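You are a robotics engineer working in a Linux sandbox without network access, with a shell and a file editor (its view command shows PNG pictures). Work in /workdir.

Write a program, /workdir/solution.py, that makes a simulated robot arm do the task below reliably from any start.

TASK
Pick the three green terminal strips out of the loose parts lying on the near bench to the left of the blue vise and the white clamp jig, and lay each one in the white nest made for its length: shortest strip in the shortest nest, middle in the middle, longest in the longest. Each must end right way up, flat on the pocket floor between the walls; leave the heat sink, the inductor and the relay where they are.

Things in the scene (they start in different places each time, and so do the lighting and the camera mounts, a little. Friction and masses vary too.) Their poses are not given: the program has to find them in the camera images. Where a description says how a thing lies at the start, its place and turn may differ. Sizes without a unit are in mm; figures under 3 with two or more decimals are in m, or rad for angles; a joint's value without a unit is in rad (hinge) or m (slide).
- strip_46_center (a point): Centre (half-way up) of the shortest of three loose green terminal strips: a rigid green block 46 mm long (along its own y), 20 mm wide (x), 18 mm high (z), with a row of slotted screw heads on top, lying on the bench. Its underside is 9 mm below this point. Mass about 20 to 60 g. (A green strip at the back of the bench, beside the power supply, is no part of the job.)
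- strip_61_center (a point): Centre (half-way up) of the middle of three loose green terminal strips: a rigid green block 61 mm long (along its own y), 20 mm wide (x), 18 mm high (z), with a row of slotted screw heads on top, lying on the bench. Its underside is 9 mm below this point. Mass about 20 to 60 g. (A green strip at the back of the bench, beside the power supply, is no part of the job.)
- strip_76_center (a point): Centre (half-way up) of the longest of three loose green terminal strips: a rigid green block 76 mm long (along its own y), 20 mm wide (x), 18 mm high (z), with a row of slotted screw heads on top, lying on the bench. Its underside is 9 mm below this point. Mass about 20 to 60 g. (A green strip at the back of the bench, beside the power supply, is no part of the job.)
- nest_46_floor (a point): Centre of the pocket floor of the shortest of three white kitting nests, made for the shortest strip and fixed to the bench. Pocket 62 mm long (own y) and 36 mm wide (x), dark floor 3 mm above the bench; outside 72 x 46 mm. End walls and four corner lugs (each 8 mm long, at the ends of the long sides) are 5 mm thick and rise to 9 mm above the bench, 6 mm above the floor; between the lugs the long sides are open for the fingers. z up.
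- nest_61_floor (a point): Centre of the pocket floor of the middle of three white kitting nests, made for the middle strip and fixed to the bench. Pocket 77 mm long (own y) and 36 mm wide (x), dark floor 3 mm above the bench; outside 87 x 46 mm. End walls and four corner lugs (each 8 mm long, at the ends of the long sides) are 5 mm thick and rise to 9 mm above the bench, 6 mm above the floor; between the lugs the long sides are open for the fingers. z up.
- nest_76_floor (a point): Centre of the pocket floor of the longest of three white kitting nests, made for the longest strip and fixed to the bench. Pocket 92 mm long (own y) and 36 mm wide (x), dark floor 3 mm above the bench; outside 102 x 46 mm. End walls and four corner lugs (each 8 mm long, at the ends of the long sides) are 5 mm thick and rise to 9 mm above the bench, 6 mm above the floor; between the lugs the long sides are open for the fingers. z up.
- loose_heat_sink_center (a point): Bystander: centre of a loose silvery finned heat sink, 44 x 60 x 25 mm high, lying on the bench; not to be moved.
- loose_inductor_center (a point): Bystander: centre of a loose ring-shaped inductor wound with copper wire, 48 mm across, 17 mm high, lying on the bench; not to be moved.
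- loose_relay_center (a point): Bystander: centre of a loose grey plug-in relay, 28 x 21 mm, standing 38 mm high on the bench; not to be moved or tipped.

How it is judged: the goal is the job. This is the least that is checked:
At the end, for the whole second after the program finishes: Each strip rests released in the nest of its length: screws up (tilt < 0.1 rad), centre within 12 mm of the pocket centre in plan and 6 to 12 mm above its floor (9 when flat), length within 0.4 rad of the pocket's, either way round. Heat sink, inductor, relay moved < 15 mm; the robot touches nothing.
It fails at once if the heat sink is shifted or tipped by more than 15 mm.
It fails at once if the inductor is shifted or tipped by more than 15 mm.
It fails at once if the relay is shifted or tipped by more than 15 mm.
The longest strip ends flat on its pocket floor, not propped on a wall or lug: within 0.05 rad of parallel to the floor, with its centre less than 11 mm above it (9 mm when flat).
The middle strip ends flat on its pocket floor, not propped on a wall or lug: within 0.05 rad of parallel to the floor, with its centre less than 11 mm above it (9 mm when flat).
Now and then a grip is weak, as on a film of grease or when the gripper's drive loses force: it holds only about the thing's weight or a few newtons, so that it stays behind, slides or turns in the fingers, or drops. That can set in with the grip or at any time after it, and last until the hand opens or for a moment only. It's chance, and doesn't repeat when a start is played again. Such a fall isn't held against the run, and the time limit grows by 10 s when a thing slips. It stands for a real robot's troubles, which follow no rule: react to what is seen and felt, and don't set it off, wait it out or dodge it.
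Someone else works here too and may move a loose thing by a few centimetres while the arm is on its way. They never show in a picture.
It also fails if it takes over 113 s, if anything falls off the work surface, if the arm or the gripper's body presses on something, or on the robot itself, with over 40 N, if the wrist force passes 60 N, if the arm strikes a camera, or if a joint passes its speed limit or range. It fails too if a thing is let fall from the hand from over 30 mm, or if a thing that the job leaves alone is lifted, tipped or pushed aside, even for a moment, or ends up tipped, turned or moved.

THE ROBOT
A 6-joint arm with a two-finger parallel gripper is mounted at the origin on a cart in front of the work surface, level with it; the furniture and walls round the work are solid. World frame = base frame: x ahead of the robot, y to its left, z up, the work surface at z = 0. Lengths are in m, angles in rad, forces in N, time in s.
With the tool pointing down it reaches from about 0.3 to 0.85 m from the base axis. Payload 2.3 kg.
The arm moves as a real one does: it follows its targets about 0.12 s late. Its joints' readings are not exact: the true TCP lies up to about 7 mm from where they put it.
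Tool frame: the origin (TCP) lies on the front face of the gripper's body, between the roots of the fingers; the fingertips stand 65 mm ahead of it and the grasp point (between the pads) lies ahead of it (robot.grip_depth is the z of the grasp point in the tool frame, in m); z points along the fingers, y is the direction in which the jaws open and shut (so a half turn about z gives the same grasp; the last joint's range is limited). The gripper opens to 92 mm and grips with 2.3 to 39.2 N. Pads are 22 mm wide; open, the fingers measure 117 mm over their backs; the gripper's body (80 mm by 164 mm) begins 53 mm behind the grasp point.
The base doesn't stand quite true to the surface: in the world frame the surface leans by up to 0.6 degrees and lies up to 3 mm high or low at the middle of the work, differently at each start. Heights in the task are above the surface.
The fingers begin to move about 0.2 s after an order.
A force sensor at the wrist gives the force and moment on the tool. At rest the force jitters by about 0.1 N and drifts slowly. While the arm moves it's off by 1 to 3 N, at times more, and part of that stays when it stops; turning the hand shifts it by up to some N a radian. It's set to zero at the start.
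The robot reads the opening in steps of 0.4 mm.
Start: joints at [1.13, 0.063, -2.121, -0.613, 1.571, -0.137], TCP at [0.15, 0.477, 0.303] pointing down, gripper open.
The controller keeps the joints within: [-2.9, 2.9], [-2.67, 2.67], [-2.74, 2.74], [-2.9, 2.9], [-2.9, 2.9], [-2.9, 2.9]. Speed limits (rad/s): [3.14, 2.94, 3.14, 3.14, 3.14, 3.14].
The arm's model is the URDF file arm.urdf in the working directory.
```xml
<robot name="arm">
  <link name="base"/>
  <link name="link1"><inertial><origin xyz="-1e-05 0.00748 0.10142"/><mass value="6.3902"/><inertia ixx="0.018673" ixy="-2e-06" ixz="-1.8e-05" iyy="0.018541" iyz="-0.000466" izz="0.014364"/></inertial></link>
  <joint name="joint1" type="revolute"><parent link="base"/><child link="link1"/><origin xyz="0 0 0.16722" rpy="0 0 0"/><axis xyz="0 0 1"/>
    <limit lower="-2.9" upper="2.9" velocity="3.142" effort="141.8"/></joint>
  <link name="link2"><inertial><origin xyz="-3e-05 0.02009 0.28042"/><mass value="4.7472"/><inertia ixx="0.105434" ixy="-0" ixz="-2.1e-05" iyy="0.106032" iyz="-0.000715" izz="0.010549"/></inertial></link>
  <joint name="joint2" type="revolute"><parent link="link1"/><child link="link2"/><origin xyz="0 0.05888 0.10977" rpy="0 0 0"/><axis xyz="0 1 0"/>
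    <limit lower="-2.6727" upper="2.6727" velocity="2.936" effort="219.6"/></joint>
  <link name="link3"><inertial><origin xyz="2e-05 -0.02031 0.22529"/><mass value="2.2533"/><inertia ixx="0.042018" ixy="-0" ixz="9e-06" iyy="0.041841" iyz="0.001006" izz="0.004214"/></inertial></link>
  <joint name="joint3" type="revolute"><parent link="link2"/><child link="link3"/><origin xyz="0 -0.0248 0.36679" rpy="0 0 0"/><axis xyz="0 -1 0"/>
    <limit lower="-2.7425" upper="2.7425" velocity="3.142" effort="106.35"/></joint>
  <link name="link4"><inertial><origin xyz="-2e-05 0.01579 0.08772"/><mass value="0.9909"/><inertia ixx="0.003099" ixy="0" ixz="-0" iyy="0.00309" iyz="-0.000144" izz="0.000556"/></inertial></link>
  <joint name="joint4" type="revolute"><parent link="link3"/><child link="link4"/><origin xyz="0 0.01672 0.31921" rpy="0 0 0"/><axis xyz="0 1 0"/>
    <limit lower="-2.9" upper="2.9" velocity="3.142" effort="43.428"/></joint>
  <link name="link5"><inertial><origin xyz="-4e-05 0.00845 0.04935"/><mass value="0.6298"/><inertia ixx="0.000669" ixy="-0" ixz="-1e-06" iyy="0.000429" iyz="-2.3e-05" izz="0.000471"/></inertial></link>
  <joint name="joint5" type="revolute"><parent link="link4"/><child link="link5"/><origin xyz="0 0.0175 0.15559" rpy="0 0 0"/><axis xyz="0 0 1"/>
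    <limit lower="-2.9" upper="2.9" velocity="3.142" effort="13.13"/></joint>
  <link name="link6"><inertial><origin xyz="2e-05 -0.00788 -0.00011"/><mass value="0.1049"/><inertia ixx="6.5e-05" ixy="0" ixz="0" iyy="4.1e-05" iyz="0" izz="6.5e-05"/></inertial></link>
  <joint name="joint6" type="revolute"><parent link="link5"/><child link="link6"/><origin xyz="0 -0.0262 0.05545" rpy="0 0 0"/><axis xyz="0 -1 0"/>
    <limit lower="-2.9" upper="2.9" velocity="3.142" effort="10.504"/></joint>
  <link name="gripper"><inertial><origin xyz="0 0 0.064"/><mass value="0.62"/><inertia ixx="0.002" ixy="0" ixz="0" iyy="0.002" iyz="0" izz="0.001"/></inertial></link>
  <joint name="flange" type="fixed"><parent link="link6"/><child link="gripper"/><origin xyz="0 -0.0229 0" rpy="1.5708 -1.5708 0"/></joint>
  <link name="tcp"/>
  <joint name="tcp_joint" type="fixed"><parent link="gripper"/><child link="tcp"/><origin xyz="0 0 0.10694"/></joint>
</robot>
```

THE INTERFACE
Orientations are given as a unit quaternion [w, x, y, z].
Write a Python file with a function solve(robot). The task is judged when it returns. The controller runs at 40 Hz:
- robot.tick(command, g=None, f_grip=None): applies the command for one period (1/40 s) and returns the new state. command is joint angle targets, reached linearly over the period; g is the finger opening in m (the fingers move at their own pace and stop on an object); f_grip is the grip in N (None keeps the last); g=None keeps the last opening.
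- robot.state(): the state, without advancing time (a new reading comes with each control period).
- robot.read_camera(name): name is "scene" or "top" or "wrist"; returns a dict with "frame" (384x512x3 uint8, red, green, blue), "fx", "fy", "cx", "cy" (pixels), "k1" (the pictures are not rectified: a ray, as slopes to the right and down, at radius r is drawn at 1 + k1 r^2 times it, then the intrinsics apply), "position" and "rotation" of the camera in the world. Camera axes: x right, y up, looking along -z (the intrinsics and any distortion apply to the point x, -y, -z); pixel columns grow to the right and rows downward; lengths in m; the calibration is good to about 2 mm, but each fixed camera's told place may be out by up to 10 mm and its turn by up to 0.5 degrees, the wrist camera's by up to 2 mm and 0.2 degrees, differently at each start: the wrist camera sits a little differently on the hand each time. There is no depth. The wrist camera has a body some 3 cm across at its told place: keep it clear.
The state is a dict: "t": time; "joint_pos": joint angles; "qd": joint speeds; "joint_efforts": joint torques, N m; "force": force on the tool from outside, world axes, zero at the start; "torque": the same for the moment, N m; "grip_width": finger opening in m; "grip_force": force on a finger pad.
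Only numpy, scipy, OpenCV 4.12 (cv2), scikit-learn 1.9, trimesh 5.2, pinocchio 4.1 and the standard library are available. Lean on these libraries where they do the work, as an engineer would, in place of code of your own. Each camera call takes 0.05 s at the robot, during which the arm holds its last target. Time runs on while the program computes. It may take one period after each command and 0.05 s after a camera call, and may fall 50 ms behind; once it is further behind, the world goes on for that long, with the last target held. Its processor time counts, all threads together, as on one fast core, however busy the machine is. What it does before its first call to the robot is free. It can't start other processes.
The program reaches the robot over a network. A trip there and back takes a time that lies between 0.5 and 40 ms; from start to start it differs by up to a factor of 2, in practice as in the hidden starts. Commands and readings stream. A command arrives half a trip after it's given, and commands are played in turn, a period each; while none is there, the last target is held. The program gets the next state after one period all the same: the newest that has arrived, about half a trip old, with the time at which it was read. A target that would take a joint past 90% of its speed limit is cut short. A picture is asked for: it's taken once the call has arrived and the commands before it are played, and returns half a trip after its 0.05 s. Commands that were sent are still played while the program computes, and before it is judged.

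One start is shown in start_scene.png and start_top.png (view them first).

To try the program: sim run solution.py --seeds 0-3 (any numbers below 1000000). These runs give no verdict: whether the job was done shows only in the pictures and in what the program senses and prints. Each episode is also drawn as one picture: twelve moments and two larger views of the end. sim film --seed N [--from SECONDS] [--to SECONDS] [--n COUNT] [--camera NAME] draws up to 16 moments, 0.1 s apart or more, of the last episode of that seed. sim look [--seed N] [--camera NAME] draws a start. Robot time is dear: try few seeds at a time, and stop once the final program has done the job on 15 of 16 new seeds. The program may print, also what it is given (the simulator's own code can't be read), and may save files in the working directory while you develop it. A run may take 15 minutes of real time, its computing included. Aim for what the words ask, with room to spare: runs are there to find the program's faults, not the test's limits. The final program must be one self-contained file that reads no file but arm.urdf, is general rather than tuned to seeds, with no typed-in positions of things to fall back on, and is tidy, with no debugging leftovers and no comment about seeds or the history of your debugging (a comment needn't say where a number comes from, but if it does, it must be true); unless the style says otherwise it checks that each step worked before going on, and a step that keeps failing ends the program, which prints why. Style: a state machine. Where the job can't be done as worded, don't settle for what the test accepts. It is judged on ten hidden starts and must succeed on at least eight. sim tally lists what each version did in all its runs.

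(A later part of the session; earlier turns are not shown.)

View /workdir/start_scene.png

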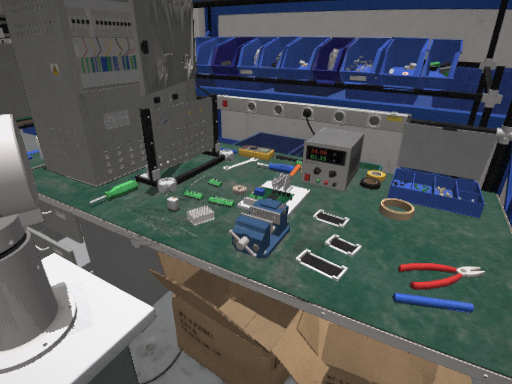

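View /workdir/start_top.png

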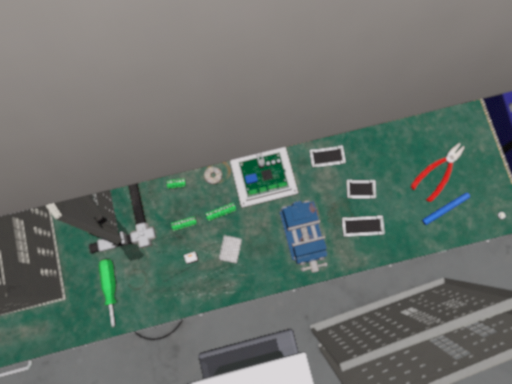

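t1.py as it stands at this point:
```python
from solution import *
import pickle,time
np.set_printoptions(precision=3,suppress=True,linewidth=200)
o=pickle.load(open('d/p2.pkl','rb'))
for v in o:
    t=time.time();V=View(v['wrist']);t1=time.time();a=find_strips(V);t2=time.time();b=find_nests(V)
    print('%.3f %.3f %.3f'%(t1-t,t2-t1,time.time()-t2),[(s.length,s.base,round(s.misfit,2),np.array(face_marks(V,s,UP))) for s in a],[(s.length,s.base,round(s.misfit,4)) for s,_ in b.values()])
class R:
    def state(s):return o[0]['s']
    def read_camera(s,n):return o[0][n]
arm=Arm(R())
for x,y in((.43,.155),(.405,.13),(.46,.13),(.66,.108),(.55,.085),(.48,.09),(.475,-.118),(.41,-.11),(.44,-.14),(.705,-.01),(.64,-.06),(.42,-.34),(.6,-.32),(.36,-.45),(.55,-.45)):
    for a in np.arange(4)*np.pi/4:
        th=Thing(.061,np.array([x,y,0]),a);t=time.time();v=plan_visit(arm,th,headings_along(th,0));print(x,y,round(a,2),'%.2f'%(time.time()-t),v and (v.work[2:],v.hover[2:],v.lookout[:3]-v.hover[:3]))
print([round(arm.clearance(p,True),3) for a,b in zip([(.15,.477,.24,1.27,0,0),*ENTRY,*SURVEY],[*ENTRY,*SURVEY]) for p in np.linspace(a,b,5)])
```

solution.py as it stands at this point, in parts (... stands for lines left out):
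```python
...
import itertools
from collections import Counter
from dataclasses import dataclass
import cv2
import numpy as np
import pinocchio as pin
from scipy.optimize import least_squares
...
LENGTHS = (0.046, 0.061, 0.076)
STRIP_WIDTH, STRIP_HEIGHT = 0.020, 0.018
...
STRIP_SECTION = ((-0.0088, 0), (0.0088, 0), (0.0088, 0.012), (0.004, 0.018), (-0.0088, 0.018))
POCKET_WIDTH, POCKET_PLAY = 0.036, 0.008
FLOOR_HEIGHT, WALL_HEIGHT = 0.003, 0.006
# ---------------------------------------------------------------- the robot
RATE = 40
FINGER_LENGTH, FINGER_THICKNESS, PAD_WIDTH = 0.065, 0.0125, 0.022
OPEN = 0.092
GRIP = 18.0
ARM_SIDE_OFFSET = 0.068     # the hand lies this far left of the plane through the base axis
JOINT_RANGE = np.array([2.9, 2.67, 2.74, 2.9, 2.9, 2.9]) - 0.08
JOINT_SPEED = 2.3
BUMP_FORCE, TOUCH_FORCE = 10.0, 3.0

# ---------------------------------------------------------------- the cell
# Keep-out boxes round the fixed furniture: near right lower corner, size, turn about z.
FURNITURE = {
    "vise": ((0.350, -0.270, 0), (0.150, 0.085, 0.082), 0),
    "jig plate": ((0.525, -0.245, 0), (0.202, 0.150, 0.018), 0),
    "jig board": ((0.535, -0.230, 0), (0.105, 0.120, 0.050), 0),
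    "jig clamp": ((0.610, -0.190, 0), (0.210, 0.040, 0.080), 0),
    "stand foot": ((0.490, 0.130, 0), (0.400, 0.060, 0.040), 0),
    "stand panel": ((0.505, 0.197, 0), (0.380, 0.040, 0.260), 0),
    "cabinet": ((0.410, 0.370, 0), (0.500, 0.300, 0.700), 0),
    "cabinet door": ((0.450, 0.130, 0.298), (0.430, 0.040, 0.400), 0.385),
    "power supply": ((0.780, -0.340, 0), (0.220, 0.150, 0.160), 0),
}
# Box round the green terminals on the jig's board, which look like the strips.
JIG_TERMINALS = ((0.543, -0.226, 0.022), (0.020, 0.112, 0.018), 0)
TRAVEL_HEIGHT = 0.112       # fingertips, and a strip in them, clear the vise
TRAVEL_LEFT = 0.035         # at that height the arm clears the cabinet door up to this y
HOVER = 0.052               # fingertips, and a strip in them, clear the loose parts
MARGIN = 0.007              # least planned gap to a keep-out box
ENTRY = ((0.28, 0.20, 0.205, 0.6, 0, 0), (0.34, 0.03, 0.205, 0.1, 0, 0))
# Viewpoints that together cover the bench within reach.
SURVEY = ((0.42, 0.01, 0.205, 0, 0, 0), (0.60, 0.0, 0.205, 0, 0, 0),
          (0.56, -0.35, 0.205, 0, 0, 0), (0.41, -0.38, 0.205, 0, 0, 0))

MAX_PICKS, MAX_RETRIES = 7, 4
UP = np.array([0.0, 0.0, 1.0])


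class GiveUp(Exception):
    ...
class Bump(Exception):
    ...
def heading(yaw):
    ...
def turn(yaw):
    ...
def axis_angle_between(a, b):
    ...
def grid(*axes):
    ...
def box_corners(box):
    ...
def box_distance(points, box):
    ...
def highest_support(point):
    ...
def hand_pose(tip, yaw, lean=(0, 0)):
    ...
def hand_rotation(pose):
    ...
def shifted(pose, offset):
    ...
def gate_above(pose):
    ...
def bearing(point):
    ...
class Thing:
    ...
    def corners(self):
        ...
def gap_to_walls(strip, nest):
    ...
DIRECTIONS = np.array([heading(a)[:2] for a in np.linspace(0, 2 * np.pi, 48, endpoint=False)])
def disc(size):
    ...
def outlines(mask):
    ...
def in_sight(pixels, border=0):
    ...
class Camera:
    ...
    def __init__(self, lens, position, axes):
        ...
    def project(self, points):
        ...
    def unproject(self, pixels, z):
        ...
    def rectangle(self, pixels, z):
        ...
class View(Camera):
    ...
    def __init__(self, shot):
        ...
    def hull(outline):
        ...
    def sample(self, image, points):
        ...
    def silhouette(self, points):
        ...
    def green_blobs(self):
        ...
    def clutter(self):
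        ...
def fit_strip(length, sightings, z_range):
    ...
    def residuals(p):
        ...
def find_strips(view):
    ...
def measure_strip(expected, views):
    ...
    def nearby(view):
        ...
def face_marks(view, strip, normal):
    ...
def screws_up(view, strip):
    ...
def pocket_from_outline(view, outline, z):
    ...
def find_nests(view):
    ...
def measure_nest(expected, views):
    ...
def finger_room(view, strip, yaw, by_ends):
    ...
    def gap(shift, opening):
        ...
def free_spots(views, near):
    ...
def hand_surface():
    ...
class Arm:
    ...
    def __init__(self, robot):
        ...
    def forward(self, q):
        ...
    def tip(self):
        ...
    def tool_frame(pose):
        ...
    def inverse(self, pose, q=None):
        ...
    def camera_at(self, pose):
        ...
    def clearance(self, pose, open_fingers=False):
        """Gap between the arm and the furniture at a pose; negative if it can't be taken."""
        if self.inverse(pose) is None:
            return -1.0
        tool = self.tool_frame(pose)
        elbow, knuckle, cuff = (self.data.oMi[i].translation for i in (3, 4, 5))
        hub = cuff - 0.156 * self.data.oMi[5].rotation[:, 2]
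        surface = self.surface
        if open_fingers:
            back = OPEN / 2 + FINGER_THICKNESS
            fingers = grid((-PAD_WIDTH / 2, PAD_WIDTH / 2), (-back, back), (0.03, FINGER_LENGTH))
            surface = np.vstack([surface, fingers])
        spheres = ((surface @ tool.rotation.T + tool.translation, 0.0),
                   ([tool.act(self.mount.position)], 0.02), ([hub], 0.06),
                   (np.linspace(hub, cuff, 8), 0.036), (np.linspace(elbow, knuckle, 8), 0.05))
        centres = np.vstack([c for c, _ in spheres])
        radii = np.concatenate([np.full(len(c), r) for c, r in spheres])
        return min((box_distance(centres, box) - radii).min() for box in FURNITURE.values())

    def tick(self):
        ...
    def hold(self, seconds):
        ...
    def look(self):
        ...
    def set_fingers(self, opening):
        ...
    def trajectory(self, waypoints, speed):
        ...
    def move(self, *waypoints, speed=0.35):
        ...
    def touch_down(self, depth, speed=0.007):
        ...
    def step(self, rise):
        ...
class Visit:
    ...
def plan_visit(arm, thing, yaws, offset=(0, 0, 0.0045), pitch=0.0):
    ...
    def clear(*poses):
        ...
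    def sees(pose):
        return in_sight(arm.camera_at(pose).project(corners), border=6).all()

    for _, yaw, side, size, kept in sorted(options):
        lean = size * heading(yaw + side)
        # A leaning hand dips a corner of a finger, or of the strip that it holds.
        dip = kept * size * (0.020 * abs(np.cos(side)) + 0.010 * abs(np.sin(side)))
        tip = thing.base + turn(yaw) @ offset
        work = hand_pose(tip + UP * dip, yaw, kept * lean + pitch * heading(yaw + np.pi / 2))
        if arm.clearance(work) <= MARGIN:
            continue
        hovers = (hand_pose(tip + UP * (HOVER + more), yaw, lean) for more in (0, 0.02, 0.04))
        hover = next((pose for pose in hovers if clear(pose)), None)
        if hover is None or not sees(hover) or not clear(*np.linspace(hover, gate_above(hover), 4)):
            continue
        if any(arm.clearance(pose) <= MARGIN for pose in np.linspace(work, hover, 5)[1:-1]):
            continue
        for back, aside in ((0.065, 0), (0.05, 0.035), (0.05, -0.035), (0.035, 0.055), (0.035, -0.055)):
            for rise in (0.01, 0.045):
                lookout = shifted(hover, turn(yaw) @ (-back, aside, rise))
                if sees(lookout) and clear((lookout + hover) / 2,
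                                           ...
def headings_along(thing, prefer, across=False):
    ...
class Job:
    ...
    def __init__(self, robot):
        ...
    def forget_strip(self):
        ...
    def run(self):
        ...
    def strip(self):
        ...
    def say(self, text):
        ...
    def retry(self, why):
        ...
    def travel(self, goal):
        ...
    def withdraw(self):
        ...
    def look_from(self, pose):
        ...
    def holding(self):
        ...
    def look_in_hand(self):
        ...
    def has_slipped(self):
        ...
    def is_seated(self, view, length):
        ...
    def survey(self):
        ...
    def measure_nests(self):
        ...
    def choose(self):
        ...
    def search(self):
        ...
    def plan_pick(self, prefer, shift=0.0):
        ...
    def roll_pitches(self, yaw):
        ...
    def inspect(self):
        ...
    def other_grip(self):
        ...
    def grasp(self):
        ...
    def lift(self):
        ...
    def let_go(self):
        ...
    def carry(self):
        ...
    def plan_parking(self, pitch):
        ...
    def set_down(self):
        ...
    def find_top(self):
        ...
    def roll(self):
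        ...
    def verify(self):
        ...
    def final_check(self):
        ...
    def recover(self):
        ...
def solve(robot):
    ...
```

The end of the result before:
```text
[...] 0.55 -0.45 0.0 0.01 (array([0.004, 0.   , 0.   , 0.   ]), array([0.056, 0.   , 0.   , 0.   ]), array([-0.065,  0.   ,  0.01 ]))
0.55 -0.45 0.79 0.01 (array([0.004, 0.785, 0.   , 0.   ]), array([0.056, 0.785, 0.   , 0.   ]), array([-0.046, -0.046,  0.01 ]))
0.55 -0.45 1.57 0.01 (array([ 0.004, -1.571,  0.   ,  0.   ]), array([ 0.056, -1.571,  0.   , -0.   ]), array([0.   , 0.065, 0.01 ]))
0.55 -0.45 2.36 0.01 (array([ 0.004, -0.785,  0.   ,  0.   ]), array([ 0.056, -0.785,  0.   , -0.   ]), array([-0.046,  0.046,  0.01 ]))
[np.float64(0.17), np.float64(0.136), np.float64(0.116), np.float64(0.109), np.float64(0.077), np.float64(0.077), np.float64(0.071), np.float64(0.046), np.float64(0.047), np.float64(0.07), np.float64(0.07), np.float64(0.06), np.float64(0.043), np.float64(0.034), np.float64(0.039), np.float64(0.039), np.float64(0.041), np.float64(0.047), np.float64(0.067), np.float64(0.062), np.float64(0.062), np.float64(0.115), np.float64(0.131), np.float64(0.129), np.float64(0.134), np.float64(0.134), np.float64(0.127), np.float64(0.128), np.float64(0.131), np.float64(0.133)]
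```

```bash
cd /workdir; python - <<'E'
s=open('solution.py').read()
def rep(a,b):
    global s
    assert s.count(a)==1,a
    s=s.replace(a,b)
rep('''ENTRY = ((0.28, 0.20, 0.205, 0.6, 0, 0), (0.34, 0.03, 0.205, 0.1, 0, 0))''','''ENTRY = ((0.28, 0.20, 0.25, 0.6, 0, 0), (0.34, 0.02, 0.26, 0.1, 0, 0))''')
rep('''((0.42, 0.01, 0.205, 0, 0, 0), (0.60, 0.0, 0.205, 0, 0, 0),
          (0.56, -0.35, 0.205, 0, 0, 0), (0.41, -0.38, 0.205, 0, 0, 0))''','''((0.42, 0.0, 0.26, 0, 0, 0), (0.585, 0.0, 0.26, 0, 0, 0),
          (0.55, -0.35, 0.26, 0, 0, 0), (0.385, -0.38, 0.26, 0, 0, 0))''')
rep('''        return min((box_distance(centres, box) - radii).min() for box in FURNITURE.values())''','''        to_base = np.linalg.norm(hub - UP * min(hub[2], SHOULDER_HEIGHT)) - 0.06 - BASE_RADIUS
        return min(to_base, *((box_distance(centres, box) - radii).min() for box in FURNITURE.values()))''')
rep('''JOINT_SPEED = 2.3
''','''JOINT_SPEED = 2.3
BASE_RADIUS, SHOULDER_HEIGHT = 0.088, 0.277
''')
rep('''        for back, aside in ((0.065, 0), (0.05, 0.035), (0.05, -0.035), (0.035, 0.055), (0.035, -0.055)):
            for rise in (0.01, 0.045):
                lookout = shifted(hover, turn(yaw) @ (-back, aside, rise))
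''','''        for back, aside in ((0.065, 0), (0.05, 0), (0.045, 0.035), (0.045, -0.035),
                            (0.025, 0.055), (0.025, -0.055)):
            for rise, tilt in itertools.product((0.01, 0.045), (lean, (0, 0))):
                lookout = hand_pose(hover[:3] + turn(yaw) @ (-back, aside, rise), yaw, tilt)
''')
open('solution.py','w').write(s)
E
sed -i 's/for x,y in(.*/for x,y in((.43,.155),(.405,.13),(.38,.15),(.385,0),(.36,.05),(.4,-.1)):/' t1.py; python t1.py | tail -25 | sed 's/np.float64//g'
cat > go.sh <<'E'
cat solution.py dbg_tail.py > dbg.py; sim run dbg.py --seeds $1
E
sh go.sh 2
```

```text
0.43 0.155 0.0 0.19 (array([ 0.005,  0.   , -0.   , -0.087]), array([ 0.056,  0.   , -0.   , -0.25 ]), array([-0.05,  0.  ,  0.01]))
0.43 0.155 0.79 0.36 (array([ 0.005,  0.785,  0.062, -0.062]), array([ 0.056,  0.785,  0.177, -0.177]), array([-0.046, -0.046,  0.01 ]))
0.43 0.155 1.57 0.15 (array([ 0.007, -1.571,  0.089, -0.089]), array([ 0.056, -1.571,  0.127, -0.127]), array([-0.035,  0.045,  0.01 ]))
0.43 0.155 2.36 0.11 (array([ 0.006, -0.785, -0.   , -0.087]), array([ 0.056, -0.785, -0.   , -0.25 ]), array([-0.046,  0.046,  0.01 ]))
0.405 0.13 0.0 0.02 (array([0.004, 0.   , 0.   , 0.   ]), array([0.056, 0.   , 0.   , 0.   ]), array([-0.025,  0.055,  0.045]))
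0.405 0.13 0.79 0.02 (array([0.004, 0.785, 0.   , 0.   ]), array([0.056, 0.785, 0.   , 0.   ]), array([-0.007, -0.057,  0.01 ]))
0.405 0.13 1.57 0.03 (array([ 0.004, -1.571,  0.   ,  0.   ]), array([ 0.056, -1.571,  0.   , -0.06 ]), array([0.   , 0.065, 0.01 ]))
0.405 0.13 2.36 0.05 (array([ 0.004, -0.785,  0.   ,  0.   ]), array([ 0.056, -0.785,  0.042, -0.042]), array([-0.007,  0.057,  0.01 ]))
0.38 0.15 0.0 1.35 None
0.38 0.15 0.79 0.02 (array([0.004, 0.785, 0.   , 0.   ]), array([0.056, 0.785, 0.   , 0.   ]), array([ 0.021, -0.057,  0.045]))
0.38 0.15 1.57 0.01 (array([ 0.004, -1.571,  0.   ,  0.   ]), array([ 0.056, -1.571,  0.   , -0.   ]), array([0.   , 0.065, 0.01 ]))
0.38 0.15 2.36 0.06 (array([ 0.004, -0.785,  0.   ,  0.   ]), array([ 0.056, -0.785,  0.06 ,  0.   ]), array([0.021, 0.057, 0.045]))
0.385 0 0.0 1.55 None
0.385 0 0.79 0.01 (array([0.004, 0.785, 0.   , 0.   ]), array([0.056, 0.785, 0.042, 0.042]), array([-0.007, -0.057,  0.01 ]))
0.385 0 1.57 0.02 (array([ 0.004, -1.571,  0.   ,  0.   ]), array([ 0.056, -1.571,  0.042,  0.042]), array([0.   , 0.065, 0.01 ]))
0.385 0 2.36 0.02 (array([ 0.004, -0.785,  0.   ,  0.   ]), array([ 0.056, -0.785,  0.042,  0.042]), array([-0.007,  0.057,  0.01 ]))
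0.36 0.05 0.0 0.07 None
0.36 0.05 0.79 0.13 None
0.36 0.05 1.57 0.13 None
0.36 0.05 2.36 0.13 None
0.4 -0.1 0.0 0.07 (array([ 0.006,  0.   , -0.063,  0.   ]), array([ 0.056,  0.   , -0.18 ,  0.   ]), array([-0.025, -0.055,  0.045]))
0.4 -0.1 0.79 0.10 (array([ 0.006,  0.785, -0.127,  0.127]), array([ 0.056,  0.785, -0.127,  0.127]), array([-0.046, -0.046,  0.045]))
0.4 -0.1 1.57 0.01 (array([ 0.004, -1.571,  0.   ,  0.   ]), array([ 0.056, -1.571,  0.   , -0.   ]), array([0.   , 0.065, 0.01 ]))
0.4 -0.1 2.36 0.06 (array([ 0.007, -0.785, -0.12 ,  0.   ]), array([ 0.056, -0.785, -0.12 ,  0.   ]), array([-0.007,  0.057,  0.01 ]))
[(0.17), (0.136), (0.116), (0.103), (0.077), (0.077), (0.07), (0.048), (0.05), (0.079), (0.079), (0.064), (0.05), (0.044), (0.049), (0.049), (0.049), (0.05), (0.065), (0.069), (0.069), (0.119), (0.173), (0.184), (0.183), (0.183), (0.18), (0.182), (0.183), (0.185)]
seed 2: ran (59.55 s)
  peaks (forces smoothed over 0.04 s; joint_speed as a share of its limit): {'wrist_N': 5.37, 'joint_speed': 0.71}; upsets: ['strip_46 was moved 19 mm at 29.3 s']
  printed:
      [0.0] survey w=0.0917 f=0.0
      [6.1] measure_nests w=0.0917 f=0.0
           plan_visit 8ms (array([ 0.363 , -0.4512,  0.0075,  1.3907,  0.    ,  0.    ]), array([0.0595, 1.3907, 0.    , 0.    ]), array([ 0.3514, -0.5152,  0.0695]))
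           measure_nest 23ms (array([ 0.3658, -0.4513,  0.0045]), 1.391, 0.0)
      [8.4] measure_nests w=0.0917 f=0.0
           plan_visit 11ms (array([ 0.4405, -0.3593,  0.0075,  1.7922, -0.    ,  0.    ]), array([ 0.0595,  1.7922, -0.    ,  0.    ]), array([ 0.4548, -0.4227,  0.0695]))
           measure_nest 23ms (array([ 0.4444, -0.3598,  0.0053]), 1.791, 0.0)
      [10.1] measure_nests w=0.0917 f=0.0
           plan_visit 7ms (array([ 0.5918, -0.3941,  0.0075,  1.6607, -0.    ,  0.    ]), array([ 0.0595,  1.6607, -0.    ,  0.    ]), array([ 0.5976, -0.4588,  0.0695]))
           measure_nest 23ms (array([ 0.5953, -0.3944,  0.005 ]), 1.663, 0.0)
      [12.4] measure_nests w=0.0917 f=0.0
      [12.4] inspect w=0.0917 f=0.0
           plan_visit 12ms (array([ 0.6575, -0.0453,  0.0008, -0.453 ,  0.    ,  0.    ]), array([ 0.0528, -0.453 ,  0.    , -0.    ]), array([ 0.599 , -0.0169,  0.0628]))
           measure_strip 7ms (array([ 0.6567, -0.0421,  0.0046]), 5.835, 0.44)
           measure_strip 8ms (array([ 0.6565, -0.0421,  0.0044]), 5.835, 0.61)
           face_marks 0ms [0.2559 0.9819]
           finger_room 8ms [0.008 0.    0.036]
           plan_visit 7ms (array([ 0.6565, -0.0421,  0.0089, -0.4484,  0.    ,  0.    ]), array([ 0.0609, -0.4484,  0.    , -0.    ]), array([ 0.598 , -0.0139,  0.0709]))
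      [15.4] grasp w=0.0917 f=0.0
      [18.8] lift w=0.0189 f=18.0
      [19.6] carry w=0.0189 f=18.0
           plan_visit 7ms (array([ 0.3658, -0.4514,  0.0089,  1.3914,  0.    ,  0.    ]), array([0.0609, 1.3914, 0.    , 0.    ]), array([ 0.3542, -0.5153,  0.0709]))
      [22.5] set_down w=0.0189 f=18.0
      [25.5] verify w=0.0360 f=0.0
           gap_to_walls 0ms 0.006856291403005201
           face_marks 0ms [0.2567 0.9903]
     26.5 s  61 mm strip: seated
      [26.5] inspect w=0.0917 f=0.0
           plan_visit 7ms (array([ 0.5407, -0.0125,  0.0058,  2.2635, -0.    ,  0.    ]), array([ 0.0578,  2.2635, -0.    ,  0.    ]), array([ 0.5823, -0.0626,  0.0678]))
           measure_strip 3ms (array([ 0.5455, -0.0128,  0.0038]), 2.263, 0.37)
           measure_strip 8ms (array([ 0.5456, -0.0128,  0.0034]), 2.261, 0.45)
           face_marks 3ms [0.2624 0.9728]
           finger_room 7ms [0.008 0.    0.036]
           plan_visit 7ms (array([ 0.5456, -0.0128,  0.0079,  2.2614, -0.    ,  0.    ]), array([ 0.0599,  2.2614, -0.    ,  0.    ]), array([ 0.587 , -0.0629,  0.0699]))
      [29.6] grasp w=0.0917 f=0.0
      [33.1] lift w=0.0189 f=18.0
      [33.9] carry w=0.0189 f=18.0
           plan_visit 7ms (array([ 0.4444, -0.3597,  0.0096,  1.7913, -0.    ,  0.    ]), array([ 0.0616,  1.7913, -0.    ,  0.    ]), array([ 0.4586, -0.4232,  0.0716]))
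      [36.2] set_down w=0.0189 f=18.0
      [39.3] verify w=0.0360 f=0.0
           gap_to_walls 0ms 0.006915465342245335
           face_marks 3ms [0.2588 0.9881]
     40.3 s  76 mm strip: seated
      [40.3] inspect w=0.0917 f=0.0
           plan_visit 11ms (array([ 0.4195,  0.1053, -0.0052,  0.996 ,  0.    ,  0.    ]), array([0.0468, 0.996 , 0.    , 0.    ]), array([0.3841, 0.0507, 0.0568]))
           measure_strip 3ms (array([0.4403, 0.0916, 0.0013]), 0.985, 0.33)
     42.5 s  46 mm strip: it has moved
      [42.5] inspect w=0.0917 f=0.0
           plan_visit 7ms (array([0.4403, 0.0916, 0.0058, 0.9847, 0.    , 0.    ]), array([0.0578, 0.9847, 0.    , 0.    ]), array([0.4043, 0.0375, 0.0678]))
           measure_strip 7ms (array([0.4397, 0.092 , 0.0021]), 0.991, 0.4)
           measure_strip 8ms (array([0.4395, 0.0919, 0.0023]), 0.985, 0.6)
           face_marks 3ms [0.2634 0.9952]
           finger_room 8ms [0.008 0.    0.036]
           plan_visit 7ms (array([0.4395, 0.0919, 0.0068, 0.985 , 0.    , 0.    ]), array([0.0588, 0.985 , 0.    , 0.    ]), array([0.4036, 0.0378, 0.0688]))
      [44.1] grasp w=0.0917 f=0.0
      [47.5] lift w=0.0189 f=18.0
      [48.3] carry w=0.0189 f=18.0
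           plan_visit 7ms (array([ 0.5953, -0.3944,  0.0095,  1.6626, -0.    ,  0.    ]), array([ 0.0615,  1.6626, -0.    ,  0.    ]), array([ 0.6013, -0.4592,  0.0715]))
      [51.1] set_down w=0.0189 f=18.0
      [54.2] verify w=0.0360 f=0.0
           gap_to_walls 0ms 0.006806701075770938
           face_marks 3ms [0.2609 0.9892]
     55.1 s  46 mm strip: seated
      [55.1] final_check w=0.0917 f=0.0
           gap_to_walls 0ms 0.006887373314164086
           face_marks 0ms [0.2565 0.9916]
           gap_to_walls 0ms 0.007193187883622935
           face_marks 3ms [0.2545 0.9966]
     58.2 s  done: all three strips are seated
    d/r_51925.pkl
seed 2 drawn, picture: /workdir/pics/film_5_2.png
1 run
```

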